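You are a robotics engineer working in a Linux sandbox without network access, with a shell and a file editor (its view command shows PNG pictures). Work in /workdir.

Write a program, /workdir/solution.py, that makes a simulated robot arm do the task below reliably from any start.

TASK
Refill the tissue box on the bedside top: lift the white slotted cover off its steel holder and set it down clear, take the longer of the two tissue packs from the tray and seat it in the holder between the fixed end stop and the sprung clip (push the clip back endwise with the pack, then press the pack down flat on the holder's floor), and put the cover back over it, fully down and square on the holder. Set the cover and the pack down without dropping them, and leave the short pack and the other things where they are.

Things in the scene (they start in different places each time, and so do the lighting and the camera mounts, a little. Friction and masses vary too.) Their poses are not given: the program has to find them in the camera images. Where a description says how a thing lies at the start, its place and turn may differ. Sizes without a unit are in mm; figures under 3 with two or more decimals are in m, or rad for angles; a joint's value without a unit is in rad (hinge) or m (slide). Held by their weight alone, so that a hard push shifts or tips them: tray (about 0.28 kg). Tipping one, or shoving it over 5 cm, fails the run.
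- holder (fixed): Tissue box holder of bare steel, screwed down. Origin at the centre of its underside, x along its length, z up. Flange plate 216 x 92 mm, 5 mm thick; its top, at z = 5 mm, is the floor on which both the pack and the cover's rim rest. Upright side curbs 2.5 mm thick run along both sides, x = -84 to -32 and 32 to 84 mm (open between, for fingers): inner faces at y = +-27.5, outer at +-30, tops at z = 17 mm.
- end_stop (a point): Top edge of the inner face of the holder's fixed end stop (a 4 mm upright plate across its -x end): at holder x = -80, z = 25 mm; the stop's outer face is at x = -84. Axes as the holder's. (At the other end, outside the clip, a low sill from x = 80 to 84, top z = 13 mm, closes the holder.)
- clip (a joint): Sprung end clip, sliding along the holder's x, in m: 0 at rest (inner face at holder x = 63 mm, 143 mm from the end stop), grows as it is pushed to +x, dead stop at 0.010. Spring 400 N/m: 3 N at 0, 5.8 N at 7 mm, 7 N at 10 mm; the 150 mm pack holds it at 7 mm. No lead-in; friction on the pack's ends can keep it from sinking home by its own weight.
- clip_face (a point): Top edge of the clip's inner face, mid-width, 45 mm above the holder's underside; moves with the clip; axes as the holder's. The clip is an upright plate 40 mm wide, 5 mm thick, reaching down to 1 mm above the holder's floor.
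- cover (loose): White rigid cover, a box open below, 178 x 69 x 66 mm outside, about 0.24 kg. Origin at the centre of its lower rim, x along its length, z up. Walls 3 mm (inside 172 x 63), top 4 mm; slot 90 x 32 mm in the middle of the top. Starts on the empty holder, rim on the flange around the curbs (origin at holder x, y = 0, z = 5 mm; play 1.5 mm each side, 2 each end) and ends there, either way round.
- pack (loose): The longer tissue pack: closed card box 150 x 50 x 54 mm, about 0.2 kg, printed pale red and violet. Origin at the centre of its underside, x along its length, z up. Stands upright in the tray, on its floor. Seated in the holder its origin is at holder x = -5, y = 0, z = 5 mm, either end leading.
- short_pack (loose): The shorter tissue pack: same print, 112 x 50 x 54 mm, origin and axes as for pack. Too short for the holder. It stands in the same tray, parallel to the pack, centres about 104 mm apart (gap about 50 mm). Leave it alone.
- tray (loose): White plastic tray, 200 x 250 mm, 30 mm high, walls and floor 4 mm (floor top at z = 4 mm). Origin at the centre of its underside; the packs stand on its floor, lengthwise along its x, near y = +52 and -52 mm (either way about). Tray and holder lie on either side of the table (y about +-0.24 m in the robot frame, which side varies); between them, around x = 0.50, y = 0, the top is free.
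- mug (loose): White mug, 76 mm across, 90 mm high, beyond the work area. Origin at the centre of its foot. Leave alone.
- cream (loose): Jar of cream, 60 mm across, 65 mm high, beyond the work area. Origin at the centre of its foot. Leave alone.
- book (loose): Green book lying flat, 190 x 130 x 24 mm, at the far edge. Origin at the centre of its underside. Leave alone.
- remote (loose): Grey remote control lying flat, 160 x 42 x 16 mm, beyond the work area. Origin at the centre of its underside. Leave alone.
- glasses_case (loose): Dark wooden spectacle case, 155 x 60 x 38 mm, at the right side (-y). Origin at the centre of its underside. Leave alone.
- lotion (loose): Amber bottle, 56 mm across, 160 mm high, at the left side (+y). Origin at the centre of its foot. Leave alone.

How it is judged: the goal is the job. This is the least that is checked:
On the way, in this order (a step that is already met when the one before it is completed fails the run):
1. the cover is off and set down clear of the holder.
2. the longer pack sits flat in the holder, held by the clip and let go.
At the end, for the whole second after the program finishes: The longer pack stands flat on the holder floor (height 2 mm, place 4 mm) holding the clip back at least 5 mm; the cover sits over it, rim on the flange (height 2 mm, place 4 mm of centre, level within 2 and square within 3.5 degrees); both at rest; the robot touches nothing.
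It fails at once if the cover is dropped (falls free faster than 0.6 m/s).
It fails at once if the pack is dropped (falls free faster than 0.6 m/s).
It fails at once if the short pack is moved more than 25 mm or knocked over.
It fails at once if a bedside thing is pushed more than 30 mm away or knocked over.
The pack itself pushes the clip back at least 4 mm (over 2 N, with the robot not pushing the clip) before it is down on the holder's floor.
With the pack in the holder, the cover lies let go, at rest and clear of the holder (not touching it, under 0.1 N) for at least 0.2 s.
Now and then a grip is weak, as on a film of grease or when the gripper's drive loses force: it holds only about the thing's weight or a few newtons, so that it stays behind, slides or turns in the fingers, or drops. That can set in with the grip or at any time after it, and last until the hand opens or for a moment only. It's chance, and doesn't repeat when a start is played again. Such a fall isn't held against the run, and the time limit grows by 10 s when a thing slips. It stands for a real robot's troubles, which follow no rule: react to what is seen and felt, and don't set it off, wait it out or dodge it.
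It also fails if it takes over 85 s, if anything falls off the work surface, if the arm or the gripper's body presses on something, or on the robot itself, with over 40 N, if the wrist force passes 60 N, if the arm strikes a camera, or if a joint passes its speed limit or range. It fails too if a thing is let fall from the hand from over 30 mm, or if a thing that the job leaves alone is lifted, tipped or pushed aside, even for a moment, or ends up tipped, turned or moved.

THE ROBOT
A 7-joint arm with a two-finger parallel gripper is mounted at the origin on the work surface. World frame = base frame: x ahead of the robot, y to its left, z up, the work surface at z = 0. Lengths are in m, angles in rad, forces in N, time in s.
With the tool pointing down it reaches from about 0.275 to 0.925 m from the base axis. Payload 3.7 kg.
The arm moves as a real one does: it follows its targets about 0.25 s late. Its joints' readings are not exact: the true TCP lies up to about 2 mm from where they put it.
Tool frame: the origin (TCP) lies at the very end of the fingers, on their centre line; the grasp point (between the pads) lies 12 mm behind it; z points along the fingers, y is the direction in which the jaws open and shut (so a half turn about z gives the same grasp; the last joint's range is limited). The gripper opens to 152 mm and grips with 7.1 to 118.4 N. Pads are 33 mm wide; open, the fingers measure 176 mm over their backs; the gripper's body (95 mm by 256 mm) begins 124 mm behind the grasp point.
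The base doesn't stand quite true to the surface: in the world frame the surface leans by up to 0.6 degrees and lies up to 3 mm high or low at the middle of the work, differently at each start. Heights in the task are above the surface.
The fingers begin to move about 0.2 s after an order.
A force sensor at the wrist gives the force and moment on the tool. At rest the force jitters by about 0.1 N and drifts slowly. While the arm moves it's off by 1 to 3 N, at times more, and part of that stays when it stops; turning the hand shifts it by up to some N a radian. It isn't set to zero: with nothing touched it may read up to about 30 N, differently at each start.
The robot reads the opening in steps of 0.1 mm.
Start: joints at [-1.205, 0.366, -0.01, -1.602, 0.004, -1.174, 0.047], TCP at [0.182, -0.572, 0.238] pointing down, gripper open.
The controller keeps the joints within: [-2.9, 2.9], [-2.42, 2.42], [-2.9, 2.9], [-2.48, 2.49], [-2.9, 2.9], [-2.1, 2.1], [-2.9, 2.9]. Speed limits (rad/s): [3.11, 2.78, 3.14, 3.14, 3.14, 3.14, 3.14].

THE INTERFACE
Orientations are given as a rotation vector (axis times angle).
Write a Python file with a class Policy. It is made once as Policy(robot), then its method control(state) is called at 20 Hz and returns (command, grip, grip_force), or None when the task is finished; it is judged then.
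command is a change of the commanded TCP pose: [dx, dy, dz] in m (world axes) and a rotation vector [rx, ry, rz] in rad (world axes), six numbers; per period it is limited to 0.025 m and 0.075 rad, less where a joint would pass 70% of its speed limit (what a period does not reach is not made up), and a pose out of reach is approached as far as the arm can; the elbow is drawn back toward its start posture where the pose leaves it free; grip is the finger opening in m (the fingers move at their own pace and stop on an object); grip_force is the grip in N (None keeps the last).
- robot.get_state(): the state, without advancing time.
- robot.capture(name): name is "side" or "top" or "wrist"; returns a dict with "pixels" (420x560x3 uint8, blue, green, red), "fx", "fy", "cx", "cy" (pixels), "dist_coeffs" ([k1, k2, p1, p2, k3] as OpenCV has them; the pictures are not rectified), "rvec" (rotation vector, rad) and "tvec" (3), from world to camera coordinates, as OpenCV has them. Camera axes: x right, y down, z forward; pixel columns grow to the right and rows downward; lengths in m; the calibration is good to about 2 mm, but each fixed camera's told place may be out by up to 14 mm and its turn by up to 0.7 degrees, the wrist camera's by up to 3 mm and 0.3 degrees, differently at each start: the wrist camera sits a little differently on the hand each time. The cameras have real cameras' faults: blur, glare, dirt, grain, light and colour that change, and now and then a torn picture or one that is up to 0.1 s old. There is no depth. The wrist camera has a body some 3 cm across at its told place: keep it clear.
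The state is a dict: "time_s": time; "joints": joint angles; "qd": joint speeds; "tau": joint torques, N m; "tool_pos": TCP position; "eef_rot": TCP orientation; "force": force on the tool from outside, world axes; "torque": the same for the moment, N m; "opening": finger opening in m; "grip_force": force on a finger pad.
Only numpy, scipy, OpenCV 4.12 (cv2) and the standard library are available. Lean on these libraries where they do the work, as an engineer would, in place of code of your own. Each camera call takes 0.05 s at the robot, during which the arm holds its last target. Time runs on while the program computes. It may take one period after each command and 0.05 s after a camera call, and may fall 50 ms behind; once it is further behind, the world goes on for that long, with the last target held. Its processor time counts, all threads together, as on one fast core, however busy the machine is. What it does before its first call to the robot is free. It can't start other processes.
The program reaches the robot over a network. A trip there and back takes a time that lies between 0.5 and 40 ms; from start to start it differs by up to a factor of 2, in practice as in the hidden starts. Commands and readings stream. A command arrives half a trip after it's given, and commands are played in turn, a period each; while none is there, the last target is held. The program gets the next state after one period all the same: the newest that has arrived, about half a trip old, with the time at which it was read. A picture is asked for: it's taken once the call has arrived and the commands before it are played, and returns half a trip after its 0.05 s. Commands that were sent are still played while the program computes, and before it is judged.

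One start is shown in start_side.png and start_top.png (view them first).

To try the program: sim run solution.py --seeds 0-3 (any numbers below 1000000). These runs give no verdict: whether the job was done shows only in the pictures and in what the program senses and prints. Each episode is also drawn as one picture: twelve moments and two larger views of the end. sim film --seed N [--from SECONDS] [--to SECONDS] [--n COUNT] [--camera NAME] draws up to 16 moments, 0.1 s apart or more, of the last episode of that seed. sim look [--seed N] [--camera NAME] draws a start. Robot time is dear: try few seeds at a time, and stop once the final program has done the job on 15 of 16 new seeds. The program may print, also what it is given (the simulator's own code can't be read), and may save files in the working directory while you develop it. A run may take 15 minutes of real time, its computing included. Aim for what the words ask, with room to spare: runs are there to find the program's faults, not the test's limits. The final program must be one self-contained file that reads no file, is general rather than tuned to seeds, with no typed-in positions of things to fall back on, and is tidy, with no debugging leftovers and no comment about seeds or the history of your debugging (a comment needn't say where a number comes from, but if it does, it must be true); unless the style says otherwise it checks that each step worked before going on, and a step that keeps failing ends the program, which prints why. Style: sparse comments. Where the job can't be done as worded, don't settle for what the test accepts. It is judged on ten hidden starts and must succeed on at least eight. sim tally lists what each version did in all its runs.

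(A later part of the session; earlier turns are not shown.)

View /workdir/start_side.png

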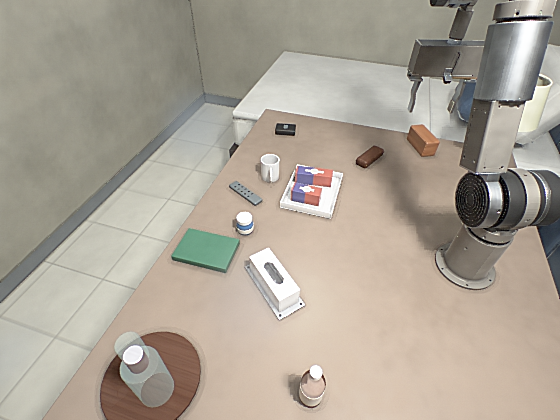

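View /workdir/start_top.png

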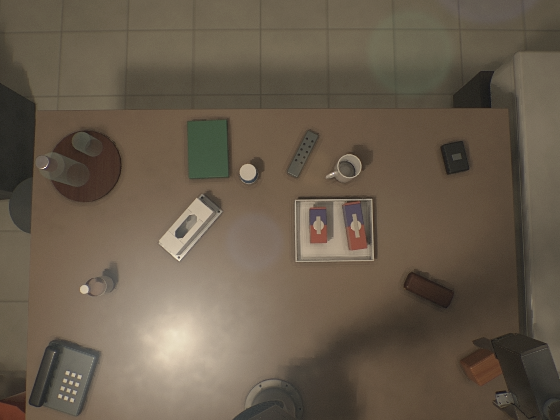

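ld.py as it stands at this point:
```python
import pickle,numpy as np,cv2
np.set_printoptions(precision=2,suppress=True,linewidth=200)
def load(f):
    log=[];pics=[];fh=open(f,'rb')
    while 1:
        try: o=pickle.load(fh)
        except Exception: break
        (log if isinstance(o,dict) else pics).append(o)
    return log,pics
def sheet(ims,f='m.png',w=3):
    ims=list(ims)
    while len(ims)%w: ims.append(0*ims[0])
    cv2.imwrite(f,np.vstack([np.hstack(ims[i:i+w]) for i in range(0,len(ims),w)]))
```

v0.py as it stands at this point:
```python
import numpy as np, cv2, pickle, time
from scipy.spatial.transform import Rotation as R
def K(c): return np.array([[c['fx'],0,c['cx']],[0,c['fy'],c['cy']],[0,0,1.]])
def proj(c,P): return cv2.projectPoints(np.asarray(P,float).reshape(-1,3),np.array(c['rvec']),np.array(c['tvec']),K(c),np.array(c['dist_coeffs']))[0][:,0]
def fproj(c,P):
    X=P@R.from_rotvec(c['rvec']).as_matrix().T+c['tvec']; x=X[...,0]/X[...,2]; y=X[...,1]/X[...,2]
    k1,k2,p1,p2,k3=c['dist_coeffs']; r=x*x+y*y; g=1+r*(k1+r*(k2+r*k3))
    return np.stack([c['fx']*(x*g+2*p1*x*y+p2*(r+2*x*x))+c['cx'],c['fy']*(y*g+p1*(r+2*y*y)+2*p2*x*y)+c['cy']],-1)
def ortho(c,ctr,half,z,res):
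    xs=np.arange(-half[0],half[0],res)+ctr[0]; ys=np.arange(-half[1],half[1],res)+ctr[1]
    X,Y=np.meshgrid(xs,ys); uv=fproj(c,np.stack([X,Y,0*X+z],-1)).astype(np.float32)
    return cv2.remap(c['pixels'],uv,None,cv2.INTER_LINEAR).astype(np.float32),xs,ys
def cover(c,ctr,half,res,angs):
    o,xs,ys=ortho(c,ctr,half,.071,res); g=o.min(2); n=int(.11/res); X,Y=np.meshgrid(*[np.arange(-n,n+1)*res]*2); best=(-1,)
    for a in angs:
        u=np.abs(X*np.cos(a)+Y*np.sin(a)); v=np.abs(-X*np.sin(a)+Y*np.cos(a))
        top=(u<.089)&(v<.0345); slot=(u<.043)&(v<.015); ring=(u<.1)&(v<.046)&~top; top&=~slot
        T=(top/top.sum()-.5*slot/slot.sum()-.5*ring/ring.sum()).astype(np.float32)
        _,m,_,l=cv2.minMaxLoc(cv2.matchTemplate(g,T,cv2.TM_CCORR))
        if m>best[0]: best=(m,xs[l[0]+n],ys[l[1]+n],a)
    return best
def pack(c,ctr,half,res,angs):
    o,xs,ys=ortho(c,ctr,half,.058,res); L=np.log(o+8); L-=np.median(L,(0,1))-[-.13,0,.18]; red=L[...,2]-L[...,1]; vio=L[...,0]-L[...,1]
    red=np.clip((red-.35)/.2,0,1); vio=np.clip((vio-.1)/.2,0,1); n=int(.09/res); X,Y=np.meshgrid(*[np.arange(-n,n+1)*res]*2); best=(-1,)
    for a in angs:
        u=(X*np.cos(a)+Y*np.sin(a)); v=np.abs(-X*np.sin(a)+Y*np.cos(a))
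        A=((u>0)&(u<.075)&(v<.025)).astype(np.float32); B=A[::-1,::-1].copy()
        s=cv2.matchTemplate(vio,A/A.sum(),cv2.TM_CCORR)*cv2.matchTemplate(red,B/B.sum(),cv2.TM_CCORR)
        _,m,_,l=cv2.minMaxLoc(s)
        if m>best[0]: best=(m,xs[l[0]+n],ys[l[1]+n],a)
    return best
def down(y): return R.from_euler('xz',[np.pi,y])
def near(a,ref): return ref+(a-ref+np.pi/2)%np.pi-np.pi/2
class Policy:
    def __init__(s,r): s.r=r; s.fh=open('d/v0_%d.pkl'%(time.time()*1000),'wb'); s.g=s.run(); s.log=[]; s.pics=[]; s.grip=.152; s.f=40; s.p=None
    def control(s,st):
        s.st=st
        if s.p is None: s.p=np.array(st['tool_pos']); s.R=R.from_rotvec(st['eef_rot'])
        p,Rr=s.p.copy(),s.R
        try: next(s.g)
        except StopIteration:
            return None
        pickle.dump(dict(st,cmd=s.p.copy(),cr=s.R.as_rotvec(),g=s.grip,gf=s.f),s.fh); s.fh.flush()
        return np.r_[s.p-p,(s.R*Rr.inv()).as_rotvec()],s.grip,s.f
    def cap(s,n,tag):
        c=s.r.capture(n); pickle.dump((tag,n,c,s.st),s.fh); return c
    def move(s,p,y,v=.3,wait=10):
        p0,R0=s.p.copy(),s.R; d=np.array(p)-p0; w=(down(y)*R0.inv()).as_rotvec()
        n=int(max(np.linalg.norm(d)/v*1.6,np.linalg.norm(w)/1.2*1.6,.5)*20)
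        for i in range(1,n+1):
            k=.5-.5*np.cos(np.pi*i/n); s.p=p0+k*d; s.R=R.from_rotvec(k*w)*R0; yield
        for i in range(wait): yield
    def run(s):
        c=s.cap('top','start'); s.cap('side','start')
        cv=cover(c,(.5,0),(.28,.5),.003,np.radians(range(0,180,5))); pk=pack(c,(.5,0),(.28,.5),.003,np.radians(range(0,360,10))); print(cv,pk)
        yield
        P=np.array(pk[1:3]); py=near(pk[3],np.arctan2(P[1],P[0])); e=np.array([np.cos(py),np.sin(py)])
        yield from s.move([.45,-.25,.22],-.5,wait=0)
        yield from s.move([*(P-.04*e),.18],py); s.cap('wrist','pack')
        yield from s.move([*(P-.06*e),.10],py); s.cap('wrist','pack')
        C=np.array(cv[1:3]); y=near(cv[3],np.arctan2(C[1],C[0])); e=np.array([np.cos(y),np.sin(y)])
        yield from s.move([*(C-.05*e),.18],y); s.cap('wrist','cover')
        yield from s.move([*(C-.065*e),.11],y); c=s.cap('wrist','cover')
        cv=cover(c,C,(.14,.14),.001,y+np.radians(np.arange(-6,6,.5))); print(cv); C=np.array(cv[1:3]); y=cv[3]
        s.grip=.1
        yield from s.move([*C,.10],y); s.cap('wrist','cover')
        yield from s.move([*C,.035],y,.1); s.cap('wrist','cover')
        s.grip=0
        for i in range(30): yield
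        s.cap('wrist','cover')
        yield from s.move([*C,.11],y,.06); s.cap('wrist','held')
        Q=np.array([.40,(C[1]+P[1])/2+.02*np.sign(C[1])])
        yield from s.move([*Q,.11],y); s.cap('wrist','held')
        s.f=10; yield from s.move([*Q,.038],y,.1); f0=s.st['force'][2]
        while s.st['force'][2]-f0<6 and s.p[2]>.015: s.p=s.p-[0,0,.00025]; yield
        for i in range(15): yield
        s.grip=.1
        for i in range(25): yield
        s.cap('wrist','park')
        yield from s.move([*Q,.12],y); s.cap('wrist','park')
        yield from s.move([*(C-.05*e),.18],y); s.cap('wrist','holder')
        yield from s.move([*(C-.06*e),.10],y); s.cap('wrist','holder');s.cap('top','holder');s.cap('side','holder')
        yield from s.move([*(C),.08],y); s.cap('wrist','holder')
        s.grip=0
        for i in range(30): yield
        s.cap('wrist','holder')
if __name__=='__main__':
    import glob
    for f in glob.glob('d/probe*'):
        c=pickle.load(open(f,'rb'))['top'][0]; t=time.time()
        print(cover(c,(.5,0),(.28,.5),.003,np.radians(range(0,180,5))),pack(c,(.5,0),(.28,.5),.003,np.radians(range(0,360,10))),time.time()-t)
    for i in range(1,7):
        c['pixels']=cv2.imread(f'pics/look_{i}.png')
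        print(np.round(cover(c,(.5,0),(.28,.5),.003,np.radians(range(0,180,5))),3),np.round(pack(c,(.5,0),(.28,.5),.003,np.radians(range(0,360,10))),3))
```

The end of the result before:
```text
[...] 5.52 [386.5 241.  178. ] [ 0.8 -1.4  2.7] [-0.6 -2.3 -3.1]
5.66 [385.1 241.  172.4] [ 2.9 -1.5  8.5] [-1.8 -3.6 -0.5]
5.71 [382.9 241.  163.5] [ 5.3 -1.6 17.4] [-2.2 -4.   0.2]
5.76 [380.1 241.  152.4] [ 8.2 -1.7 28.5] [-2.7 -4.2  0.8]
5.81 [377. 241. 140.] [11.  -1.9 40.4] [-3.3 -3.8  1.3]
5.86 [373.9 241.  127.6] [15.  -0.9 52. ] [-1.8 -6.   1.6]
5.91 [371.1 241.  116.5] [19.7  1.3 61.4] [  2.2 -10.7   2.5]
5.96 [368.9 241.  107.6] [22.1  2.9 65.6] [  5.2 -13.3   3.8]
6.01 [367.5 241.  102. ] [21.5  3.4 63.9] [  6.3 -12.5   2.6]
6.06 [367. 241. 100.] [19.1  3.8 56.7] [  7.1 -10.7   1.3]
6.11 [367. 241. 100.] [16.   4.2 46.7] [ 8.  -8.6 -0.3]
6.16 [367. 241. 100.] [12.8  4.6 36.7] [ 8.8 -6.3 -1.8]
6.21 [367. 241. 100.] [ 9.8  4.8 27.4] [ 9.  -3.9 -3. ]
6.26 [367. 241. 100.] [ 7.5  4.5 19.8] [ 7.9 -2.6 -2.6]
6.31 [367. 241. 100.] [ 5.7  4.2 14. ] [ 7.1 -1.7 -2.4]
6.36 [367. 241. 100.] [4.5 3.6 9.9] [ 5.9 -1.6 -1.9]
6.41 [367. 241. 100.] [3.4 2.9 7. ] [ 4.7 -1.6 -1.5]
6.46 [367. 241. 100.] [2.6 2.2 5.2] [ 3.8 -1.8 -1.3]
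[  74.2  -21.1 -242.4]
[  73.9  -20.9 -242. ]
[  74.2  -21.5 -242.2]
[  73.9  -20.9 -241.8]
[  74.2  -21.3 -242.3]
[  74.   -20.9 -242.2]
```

```bash
cd /workdir; cat > z.py <<'E'
from ld import *
from v0 import *
import glob
log,pics=load(sorted(glob.glob('d/v0*'))[0])
L=[(o['wrist'][0],o['st']) for o in (pickle.load(open(f,'rb')) for f in sorted(glob.glob('d/probe*')))]+[pics[4][2:],pics[6][2:]]
ims=[]
for c,st in L:
    Rt=R.from_rotvec(st['eef_rot']).as_matrix()
    for sg in(-1,1):
        P=np.array([[x,sg*st['opening']/2,z] for x in(-.0165,.0165) for z in (0,-.024)])@Rt.T+st['tool_pos']
        uv=fproj(c,P); o=(uv.mean(0)-[35,35]).astype(int)
        im=cv2.resize(c['pixels'][o[1]:o[1]+80,o[0]:o[0]+70],None,fx=6,fy=6,interpolation=cv2.INTER_CUBIC)
        im=cv2.normalize(im,None,0,255,cv2.NORM_MINMAX)
        for p in uv: cv2.circle(im,tuple(((p-o+.5)*6).astype(int).tolist()),2,(0,255,0),-1)
        ims.append(im)
sheet(ims,w=4)
E
python3 z.py; sed -i 's/s.grip=.152; s.f=40/s.grip=.152; s.f=10/' v0.py; sim run v0.py --seeds 3
```

View /workdir/m.png

```text
seed 3: ran (33.18 s)
  peaks (forces smoothed over 0.04 s; joint_speed as a share of its limit): {'wrist_N': 22.58, 'joint_speed': 0.19}
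  printed:
    (83.56318664550781, np.float64(0.4540000000000002), np.float64(-0.33799999999999986), np.float64(1.7453292519943295)) (0.3958829641342163, np.float64(0.4630000000000002), np.float64(0.1840000000000006), np.float64(6.1086523819801535))
    (98.66161346435547, np.float64(0.4550000000000003), np.float64(-0.32699999999999974), np.float64(-1.4224433403753785))
seed 3 drawn, picture: /workdir/pics/film_5_3.png
1 run
```

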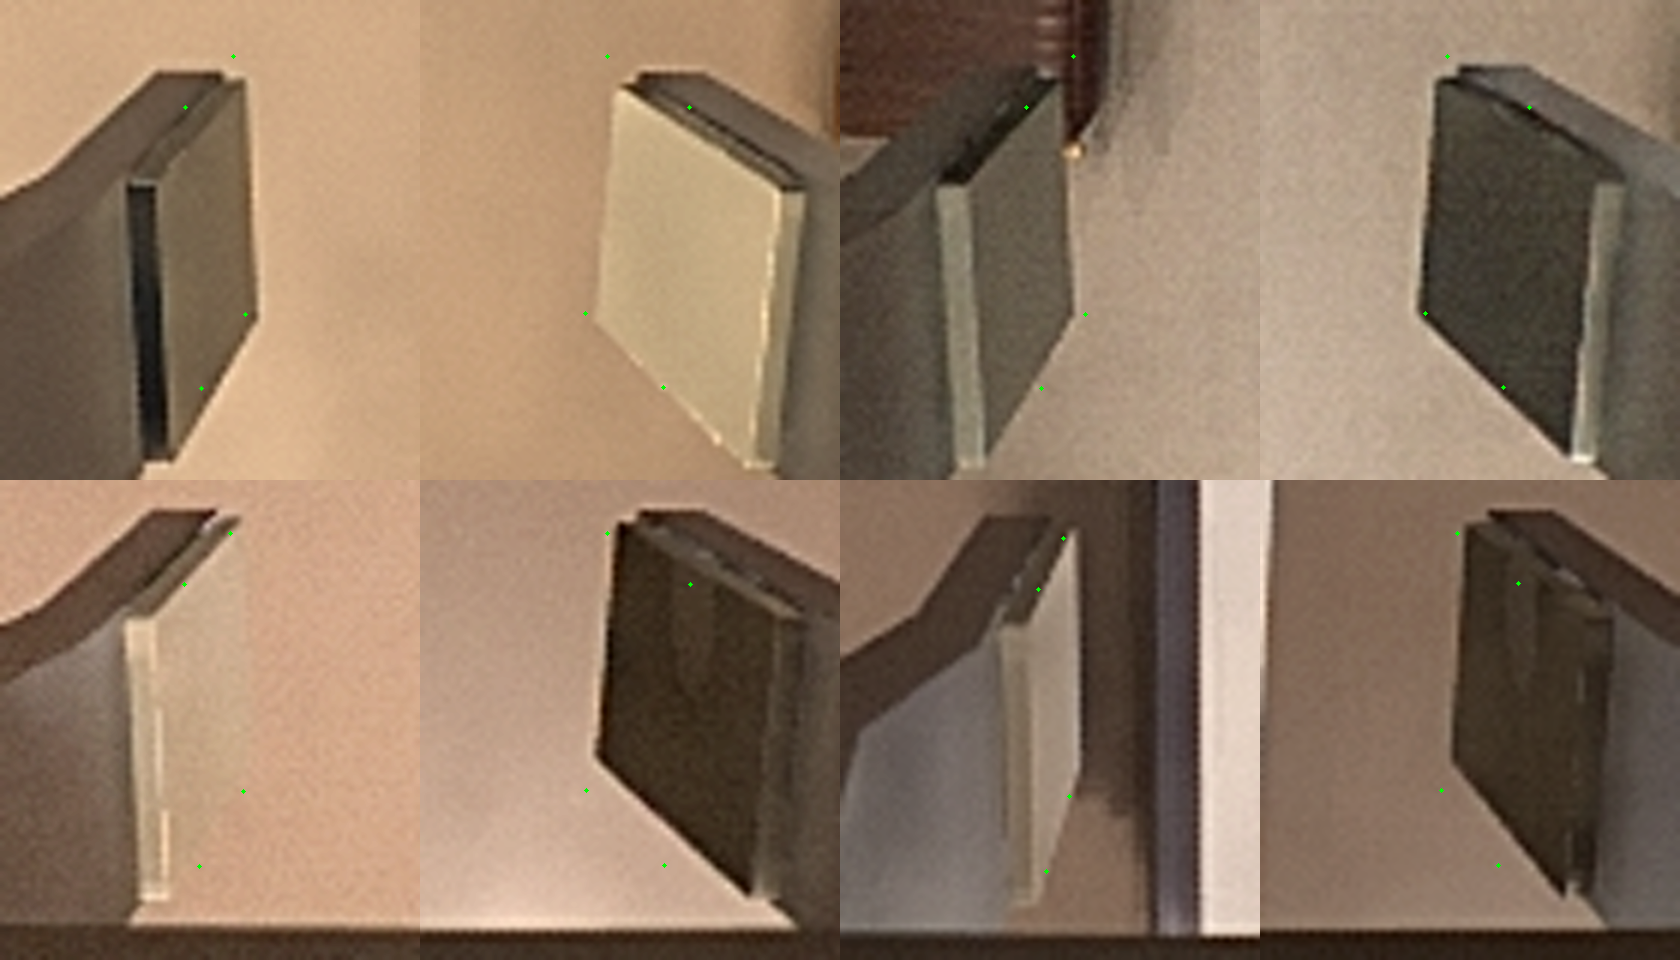

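```bash
cd /workdir; python3 -c "
from ld import *
from scipy.spatial.transform import Rotation as R
import glob
log,pics=load(sorted(glob.glob('d/v0*'))[1])
print([(i,p[0],p[1]) for i,p in enumerate(pics)])
sheet([pics[i][2]['pixels'] for i in (2,3,4,8,9,10,11,12,13,14,17,18)])
np.set_printoptions(precision=1)
i0=[i for i,l in enumerate(log) if l['grip_force']>1][0]
for l in log[i0-12:i0+215:2]: print('%.2f'%l['time_s'],'%.1f'%(l['tool_pos'][2]*1e3),(l['tool_pos']-l['cmd'])*1e3,(R.from_rotvec(l['eef_rot'])*R.from_rotvec(l['cr']).inv()).as_rotvec()*1e3,l['force']-log[i0-12]['force'],'%.1f'%(l['opening']*1e3),round(l['grip_force'],1))
"
```

View /workdir/m.png

```text
[(0, 'start', 'top'), (1, 'start', 'side'), (2, 'pack', 'wrist'), (3, 'pack', 'wrist'), (4, 'cover', 'wrist'), (5, 'cover', 'wrist'), (6, 'cover', 'wrist'), (7, 'cover', 'wrist'), (8, 'cover', 'wrist'), (9, 'held', 'wrist'), (10, 'held', 'wrist'), (11, 'park', 'wrist'), (12, 'park', 'wrist'), (13, 'holder', 'wrist'), (14, 'holder', 'wrist'), (15, 'holder', 'top'), (16, 'holder', 'side'), (17, 'holder', 'wrist'), (18, 'holder', 'wrist')]
13.07 36.7 [ 0.2 -0.5  1.7] [-1.4 -0.4  0.9] [0. 0. 0.] 100.1 0.0
13.18 36.3 [ 0.4 -0.2  1.3] [-0.9 -1.1  0.2] [0.4 0.3 0.3] 100.1 0.0
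13.36 35.8 [0.5 0.2 0.8] [ 0.1 -1.5 -1.6] [0.2 0.4 0.4] 100.1 0.0
13.46 35.7 [ 0.3 -0.1  0.7] [-0.6 -0.7 -0.7] [0.5 0.3 0.2] 100.1 0.0
13.56 35.6 [ 0.1 -0.3  0.6] [-0.9 -0.3 -0.5] [ 0.   0.2 -0.4] 98.3 0.0
13.66 35.4 [ 0.  -0.3  0.4] [-0.9  0.1 -0.3] [0.2 0.4 0.1] 80.9 0.0
13.76 35.3 [-0.1 -0.3  0.3] [-0.8  0.4 -0.3] [-0.6  1.7  6.5] 69.0 10.0
13.86 35.2 [-0.  -0.3  0.2] [-0.7  0.7 -0.3] [-2.6  4.1 16.2] 69.0 10.0
13.96 35.2 [ 0.  -0.4  0.2] [-0.7  0.9 -0.5] [-3.5  5.7 21.9] 69.0 10.0
14.06 35.1 [ 0.1 -0.5  0.1] [-0.8  1.  -0.5] [-3.5  4.9 21.5] 69.0 10.0
14.16 35.1 [ 0.1 -0.6  0.1] [-0.8  1.1 -0.4] [-3.6  5.1 21.1] 69.0 10.0
14.26 35.0 [ 0.2 -0.7  0. ] [-0.8  1.2 -0.4] [-3.6  5.1 21.7] 69.0 10.0
14.36 34.9 [ 0.2 -0.8 -0.1] [-0.8  1.3 -0.3] [-2.3  3.7 21.1] 69.0 10.0
14.46 34.8 [ 0.2 -0.8 -0.2] [-0.8  1.5 -0.3] [-1.2  3.1 22.6] 69.0 10.0
14.56 34.8 [ 0.3 -0.8 -0.2] [-0.7  1.7 -0.3] [-2.   3.7 21. ] 69.0 10.0
14.66 34.6 [ 0.2 -0.8 -0.4] [-0.7  1.8 -0.3] [ 0.5  1.7 20.9] 69.0 10.0
14.76 34.5 [ 0.3 -0.9 -0.5] [-0.8  1.8 -0.2] [-0.3  2.3 22.3] 69.0 10.0
14.93 34.3 [ 0.3 -0.9 -1.1] [-0.7  2.  -0.2] [-0.1  2.  23.4] 69.0 10.0
15.03 34.3 [ 0.3 -0.9 -2.6] [-0.6  2.1 -0.2] [ 0.2  1.8 22.4] 69.0 10.0
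15.13 34.2 [ 0.2 -0.9 -4.9] [-0.6  2.3 -0.2] [ 0.1  2.  21.8] 69.0 10.0
15.23 34.2 [ 0.3 -0.9 -8. ] [-0.5  2.5 -0.2] [-0.7  2.5 22. ] 69.0 10.0
15.33 34.1 [  0.2  -1.  -11.8] [-0.6  2.7 -0.3] [-1.1  3.3 21.5] 69.0 10.0
15.43 34.6 [  0.5  -1.  -15.8] [-1.1  1.9 -0.2] [ 1.3 -0.5 -2.9] 69.0 10.0
15.53 37.3 [ -1.2   0.2 -18.1] [ 1.1  4.8 -0.1] [ 0.5 -0.1 -2.8] 69.0 10.0
15.63 42.4 [ -1.8   1.  -18.6] [ 1.4  3.9 -0.9] [ 4.3  0.6 -2.5] 69.0 10.0
15.73 47.8 [ -2.7   1.1 -18.8] [0.1 3.4 0.3] [ 0.7 -5.5 -3.5] 69.0 10.0
15.83 53.7 [ -3.3   0.9 -18.8] [0.3 4.3 0.4] [ 0.6 -3.6 -3.4] 69.0 10.0
15.93 59.6 [ -3.5   1.6 -18.8] [ 2.2  5.1 -0.7] [-0.1  0.4 -2. ] 69.0 10.0
16.03 65.9 [ -2.2   0.6 -18.2] [ 0.7  3.  -0.9] [-0.6 -0.7 -2.8] 69.0 10.0
16.13 72.1 [ -1.3  -0.1 -17.4] [-0.6  1.6 -0.7] [ 0.3  0.1 -2.3] 69.0 10.0
16.23 78.2 [ -0.7  -0.3 -16.4] [-1.   0.9 -0.4] [ 1.1 -0.3 -1.3] 69.0 10.0
16.33 83.9 [ -0.1  -0.1 -15.1] [-0.9  0.2  0.3] [ 0.6 -0.1 -2.2] 69.0 10.0
16.43 89.3 [  0.2  -0.1 -13.5] [-1.1 -0.   0.6] [-0.5  0.4 -1.7] 69.0 10.0
16.53 94.3 [  0.3  -0.1 -11.6] [-1.3 -0.1  0.7] [ 0.1  0.2 -2.2] 69.0 10.0
16.63 98.8 [ 0.4 -0.  -9.4] [-1.4 -0.2  0.9] [-0.3  0.3 -1.8] 69.0 10.0
16.73 102.6 [ 0.2 -0.3 -7. ] [-1.4 -0.2  0.3] [ 0.3 -0.1 -2.3] 69.0 10.0
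16.83 105.7 [ 0.  -0.6 -4.3] [-1.5 -0.2 -0.3] [ 0.5  0.6 -2.5] 69.0 10.0
16.93 107.9 [-0.1 -0.7 -2.1] [-1.5 -0.2 -0.4] [ 0.2  0.9 -1.8] 69.0 10.0
17.03 109.4 [-0.  -0.6 -0.6] [-1.5 -0.2 -0.3] [ 0.3  0.5 -1.7] 69.0 10.0
17.13 110.1 [-0.  -0.6  0.1] [-1.4 -0.1 -0.2] [ 0.1  0.4 -2.3] 69.0 10.0
17.23 110.3 [-0.  -0.5  0.3] [-1.3  0.  -0.1] [ 0.7  0.2 -2.1] 69.0 10.0
17.33 110.5 [-0.  -0.5  0.5] [-1.3  0.1 -0.1] [ 0.3  0.3 -2.3] 69.0 10.0
17.51 110.7 [ 1.  -4.2  0.7] [-1.4 -0.1 -0.1] [ 0.3  0.3 -2.2] 69.0 10.0
17.61 110.8 [  3.6 -15.1   0.8] [-1.6 -0.3 -0.1] [ 0.3  0.3 -2.1] 69.0 10.0
17.71 111.6 [  8.  -32.5   1.6] [-2.3 -1.5 -2.4] [ 0.8  0.7 -2.5] 69.0 10.0
17.81 113.1 [ 12.2 -53.1   3.1] [-3.  -2.3 -7. ] [ 0.4 -1.4 -0.7] 69.0 10.0
17.91 112.2 [ 15.1 -67.7   2.2] [-1.3 -0.8 -6.9] [-0.9 -1.2 -2.9] 69.0 10.0
18.01 111.4 [ 18.7 -77.6   1.4] [-0.1 -0.4 -3.1] [ 0.6 -1.5 -2.5] 69.0 10.0
18.11 111.4 [ 22.1 -83.5   1.4] [ 0.9 -0.8  0.4] [ 0.  -0.9 -3.2] 69.0 10.0
18.21 111.6 [ 23.5 -85.8   1.6] [ 1.3 -1.2  0.5] [ 1.7 -0.9 -1.6] 69.0 10.0
18.31 111.9 [ 23.1 -83.3   1.9] [ 0.8 -1.1  1.1] [ 0.8  1.2 -0.8] 69.0 10.0
18.41 112.1 [ 21.3 -75.4   2.1] [ 0.7 -1.2  1.4] [-0.6  1.1 -1.5] 69.0 10.0
18.51 112.3 [ 18.  -63.3   2.3] [ 0.3 -1.2  0.6] [ 1.7  1.  -0.9] 69.0 10.0
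18.61 112.5 [ 13.3 -47.6   2.5] [-0.3 -1.2 -0.8] [ 1.1  1.8 -2.1] 69.0 10.0
18.71 112.6 [  8.  -29.9   2.6] [-0.8 -1.2 -2.1] [-0.3  1.9 -3.3] 69.0 10.0
18.81 112.6 [  4.1 -16.5   2.6] [-1.2 -1.3 -2.6] [-0.5  1.6 -2.5] 69.0 10.0
18.91 112.2 [ 2.3 -8.1  2.2] [-1.3 -1.7 -1. ] [ 0.7  1.5 -2. ] 69.0 10.0
19.01 111.4 [ 1.3 -3.7  1.4] [-1.3 -0.9  0.3] [-0.   0.6 -2.2] 69.0 10.0
19.11 110.9 [ 1.  -1.3  0.9] [-1.2 -0.2  2. ] [ 0.1  0.4 -2.3] 69.0 10.0
19.21 110.7 [1.1 0.1 1.1] [-1.2 -0.1  4.5] [ 0.5  0.2 -2.2] 69.0 10.0
19.38 110.9 [ 0.7 -0.1  3.9] [-2.3 -0.2  4.1] [ 0.2 -0.2 -2.1] 69.0 10.0
19.48 111.0 [ 0.6 -0.9  9.1] [-3.1 -0.8  2.7] [ 0.1 -0.1 -2.2] 69.0 10.0
19.58 110.9 [ 1.4 -1.5 16.2] [-4.2 -3.9  1.8] [ 0.6  0.3 -2. ] 69.0 10.0
19.68 109.6 [ 1.7 -1.9 23.5] [-5.3 -7.3  1.6] [ 0.3 -0.4 -0.5] 69.0 10.0
19.78 104.6 [ 1.7 -1.3 28.1] [-3.9 -7.5  0.8] [ 0.7 -1.  -1.1] 69.0 10.0
19.88 96.6 [ 1.1 -0.9 29.9] [-2.8 -4.6  0.6] [ 0.1  0.6 -1.8] 69.0 10.0
19.98 87.3 [ 0.6 -0.7 29.9] [-2.1 -1.9  0.3] [-0.3  0.4 -1.4] 69.0 10.0
20.08 77.7 [ 0.3 -0.6 28.3] [-1.7 -0.4  0.4] [ 0.2  0.5 -2.3] 69.0 10.0
20.18 68.3 [ 0.1 -0.3 25. ] [-1.5  0.3  0.6] [ 0.3 -0.5 -2.9] 69.0 10.0
20.28 59.4 [ 0.1 -0.1 20.1] [-1.3  0.7  1. ] [ 0.1  0.2 -2.9] 69.0 10.0
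20.38 51.8 [ 0.   0.1 13.8] [-1.3  0.9  1.3] [ 0.2 -0.3 -3.2] 69.0 10.0
20.48 45.9 [-0.1  0.1  7.9] [-1.3  1.   1.3] [ 0.1  0.1 -2.4] 69.0 10.0
20.58 42.1 [-0.1 -0.1  4.1] [-1.3  0.9  0.8] [ 0.5  0.3 -2.3] 69.0 10.0
20.68 40.3 [-0.1 -0.5  2.3] [-1.4  0.4 -0.2] [ 0.1 -0.  -2.4] 69.0 10.0
20.78 39.6 [ 0.  -1.   1.6] [-1.5 -0.3 -1.4] [ 0.1 -0.1 -2. ] 69.0 10.0
20.88 39.3 [ 0.  -1.2  1.3] [-1.5 -0.7 -1.8] [ 0.3  0.4 -2.1] 69.0 10.0
20.98 39.0 [-0.1 -0.9  1.5] [-1.4 -0.4 -1.2] [ 0.3  0.3 -2. ] 69.0 10.0
21.08 38.8 [-0.3 -0.7  1.8] [-1.4 -0.  -0.6] [-0.   0.3 -2. ] 69.0 10.0
21.18 38.5 [-0.4 -0.5  2. ] [-1.4  0.2 -0.3] [ 0.3  0.4 -2.3] 69.0 10.0
21.28 38.1 [-0.5 -0.4  2.1] [-1.3  0.4 -0.1] [ 0.   0.2 -2. ] 69.0 10.0
21.38 37.6 [-0.5 -0.4  2.1] [-1.3  0.6 -0. ] [ 0.3  0.2 -2. ] 69.0 10.0
21.48 37.1 [-0.5 -0.4  2.1] [-1.3  0.6 -0. ] [ 0.6  0.2 -2.3] 69.0 10.0
21.58 36.6 [-0.5 -0.4  2.1] [-1.3  0.6 -0. ] [ 0.4  0.2 -1.7] 69.0 10.0
21.68 36.1 [-0.5 -0.4  2.1] [-1.3  0.5 -0. ] [ 0.3  0.2 -1.9] 69.0 10.0
21.78 35.6 [-0.4 -0.4  2.1] [-1.3  0.4 -0.1] [ 0.3  0.3 -2. ] 69.0 10.0
21.88 35.2 [-0.3 -0.4  2.2] [-1.4  0.4 -0.1] [ 0.7  0.4 -1.9] 69.0 10.0
21.98 34.7 [-0.2 -0.5  2.2] [-1.4  0.2 -0.1] [ 0.3  0.  -1.9] 69.0 10.0
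22.08 34.2 [-0.2 -0.5  2.2] [-1.4  0.2 -0.1] [ 0.3  0.1 -2.1] 69.0 10.0
22.18 33.7 [-0.1 -0.5  2.2] [-1.4  0.  -0.1] [ 0.2  0.2 -1.9] 69.0 10.0
22.28 33.3 [ 0.  -0.5  2.3] [-1.4 -0.1 -0.1] [ 0.2  0.6 -1.7] 69.0 10.0
22.38 32.8 [ 0.1 -0.5  2.3] [-1.4 -0.2 -0. ] [-0.   0.5 -1.9] 69.0 10.0
22.48 32.3 [ 0.2 -0.5  2.3] [-1.5 -0.3 -0.1] [-0.   0.2 -1.5] 69.0 10.0
22.58 31.9 [ 0.3 -0.5  2.4] [-1.5 -0.5 -0. ] [ 0.3  0.1 -1.8] 69.0 10.0
22.68 31.4 [ 0.4 -0.5  2.4] [-1.5 -0.6 -0. ] [ 0.1  0.1 -1.7] 69.0 10.0
22.78 30.9 [ 0.5 -0.6  2.4] [-1.5 -0.7  0. ] [ 0.5  0.2 -1.8] 69.0 10.0
22.88 30.4 [ 0.7 -0.6  2.4] [-1.6 -0.9 -0. ] [ 0.1  0.3 -1.9] 69.0 10.0
22.98 30.0 [ 0.8 -0.6  2.5] [-1.6 -1.1 -0. ] [ 0.7  0.6 -2. ] 69.0 10.0
23.08 29.5 [ 0.9 -0.6  2.5] [-1.6 -1.2 -0. ] [ 0.4  0.4 -2. ] 69.0 10.0
23.18 29.1 [ 1.1 -0.6  2.4] [-1.6 -1.4  0. ] [1.1 1.5 7.8] 69.0 9.9
23.28 29.0 [ 1.1 -0.6  2.2] [-1.6 -1.5 -0. ] [-0.7  2.6 21.9] 69.0 10.0
23.38 28.8 [ 1.1 -0.7  2. ] [-1.6 -1.7 -0.2] [-0.9  2.4 21.5] 69.0 10.0
23.48 28.6 [ 1.1 -0.7  1.8] [-1.7 -1.8 -0.2] [-1.2  2.5 21.2] 69.0 10.0
23.58 28.5 [ 1.1 -0.8  1.7] [-1.7 -1.9 -0.2] [-0.8  2.1 22.1] 69.0 10.0
23.68 28.4 [ 1.1 -0.8  1.7] [-1.8 -2.  -0.2] [-0.5  2.2 22.1] 69.0 10.0
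23.78 28.4 [ 1.1 -0.8  1.6] [-1.8 -2.2 -0.2] [-0.6  2.2 22.6] 69.0 10.0
23.88 28.4 [ 1.1 -0.8  1.6] [-1.8 -2.2 -0.2] [ 0.9  2.1 23. ] 69.0 10.0
23.98 28.3 [ 1.1 -0.8  1.6] [-1.9 -2.4 -0.1] [ 0.6  1.9 23.3] 69.0 10.0
24.08 28.3 [ 1.1 -0.8  1.5] [-1.9 -2.6 -0.1] [ 1.   2.2 22.1] 69.0 10.0
24.18 28.1 [ 0.8 -0.7  1.3] [-1.8 -2.  -0. ] [-2.   1.  -1.6] 70.6 0.0
24.28 27.7 [ 0.6 -0.6  1. ] [-1.7 -1.3  0. ] [1.  0.4 0.7] 88.2 0.0
24.38 27.5 [ 0.4 -0.6  0.7] [-1.6 -0.8 -0. ] [1.  0.6 0.5] 98.6 0.0
24.48 27.4 [ 0.3 -0.6  0.7] [-1.6 -0.6 -0.1] [0.3 0.4 0.6] 99.8 0.0
24.58 27.4 [ 0.2 -0.6  0.7] [-1.6 -0.6 -0.1] [0.1 0.4 0.2] 99.9 0.0
24.68 27.4 [ 0.2 -0.6  0.7] [-1.6 -0.6 -0.1] [0.2 0.3 0.3] 100.1 0.0
```

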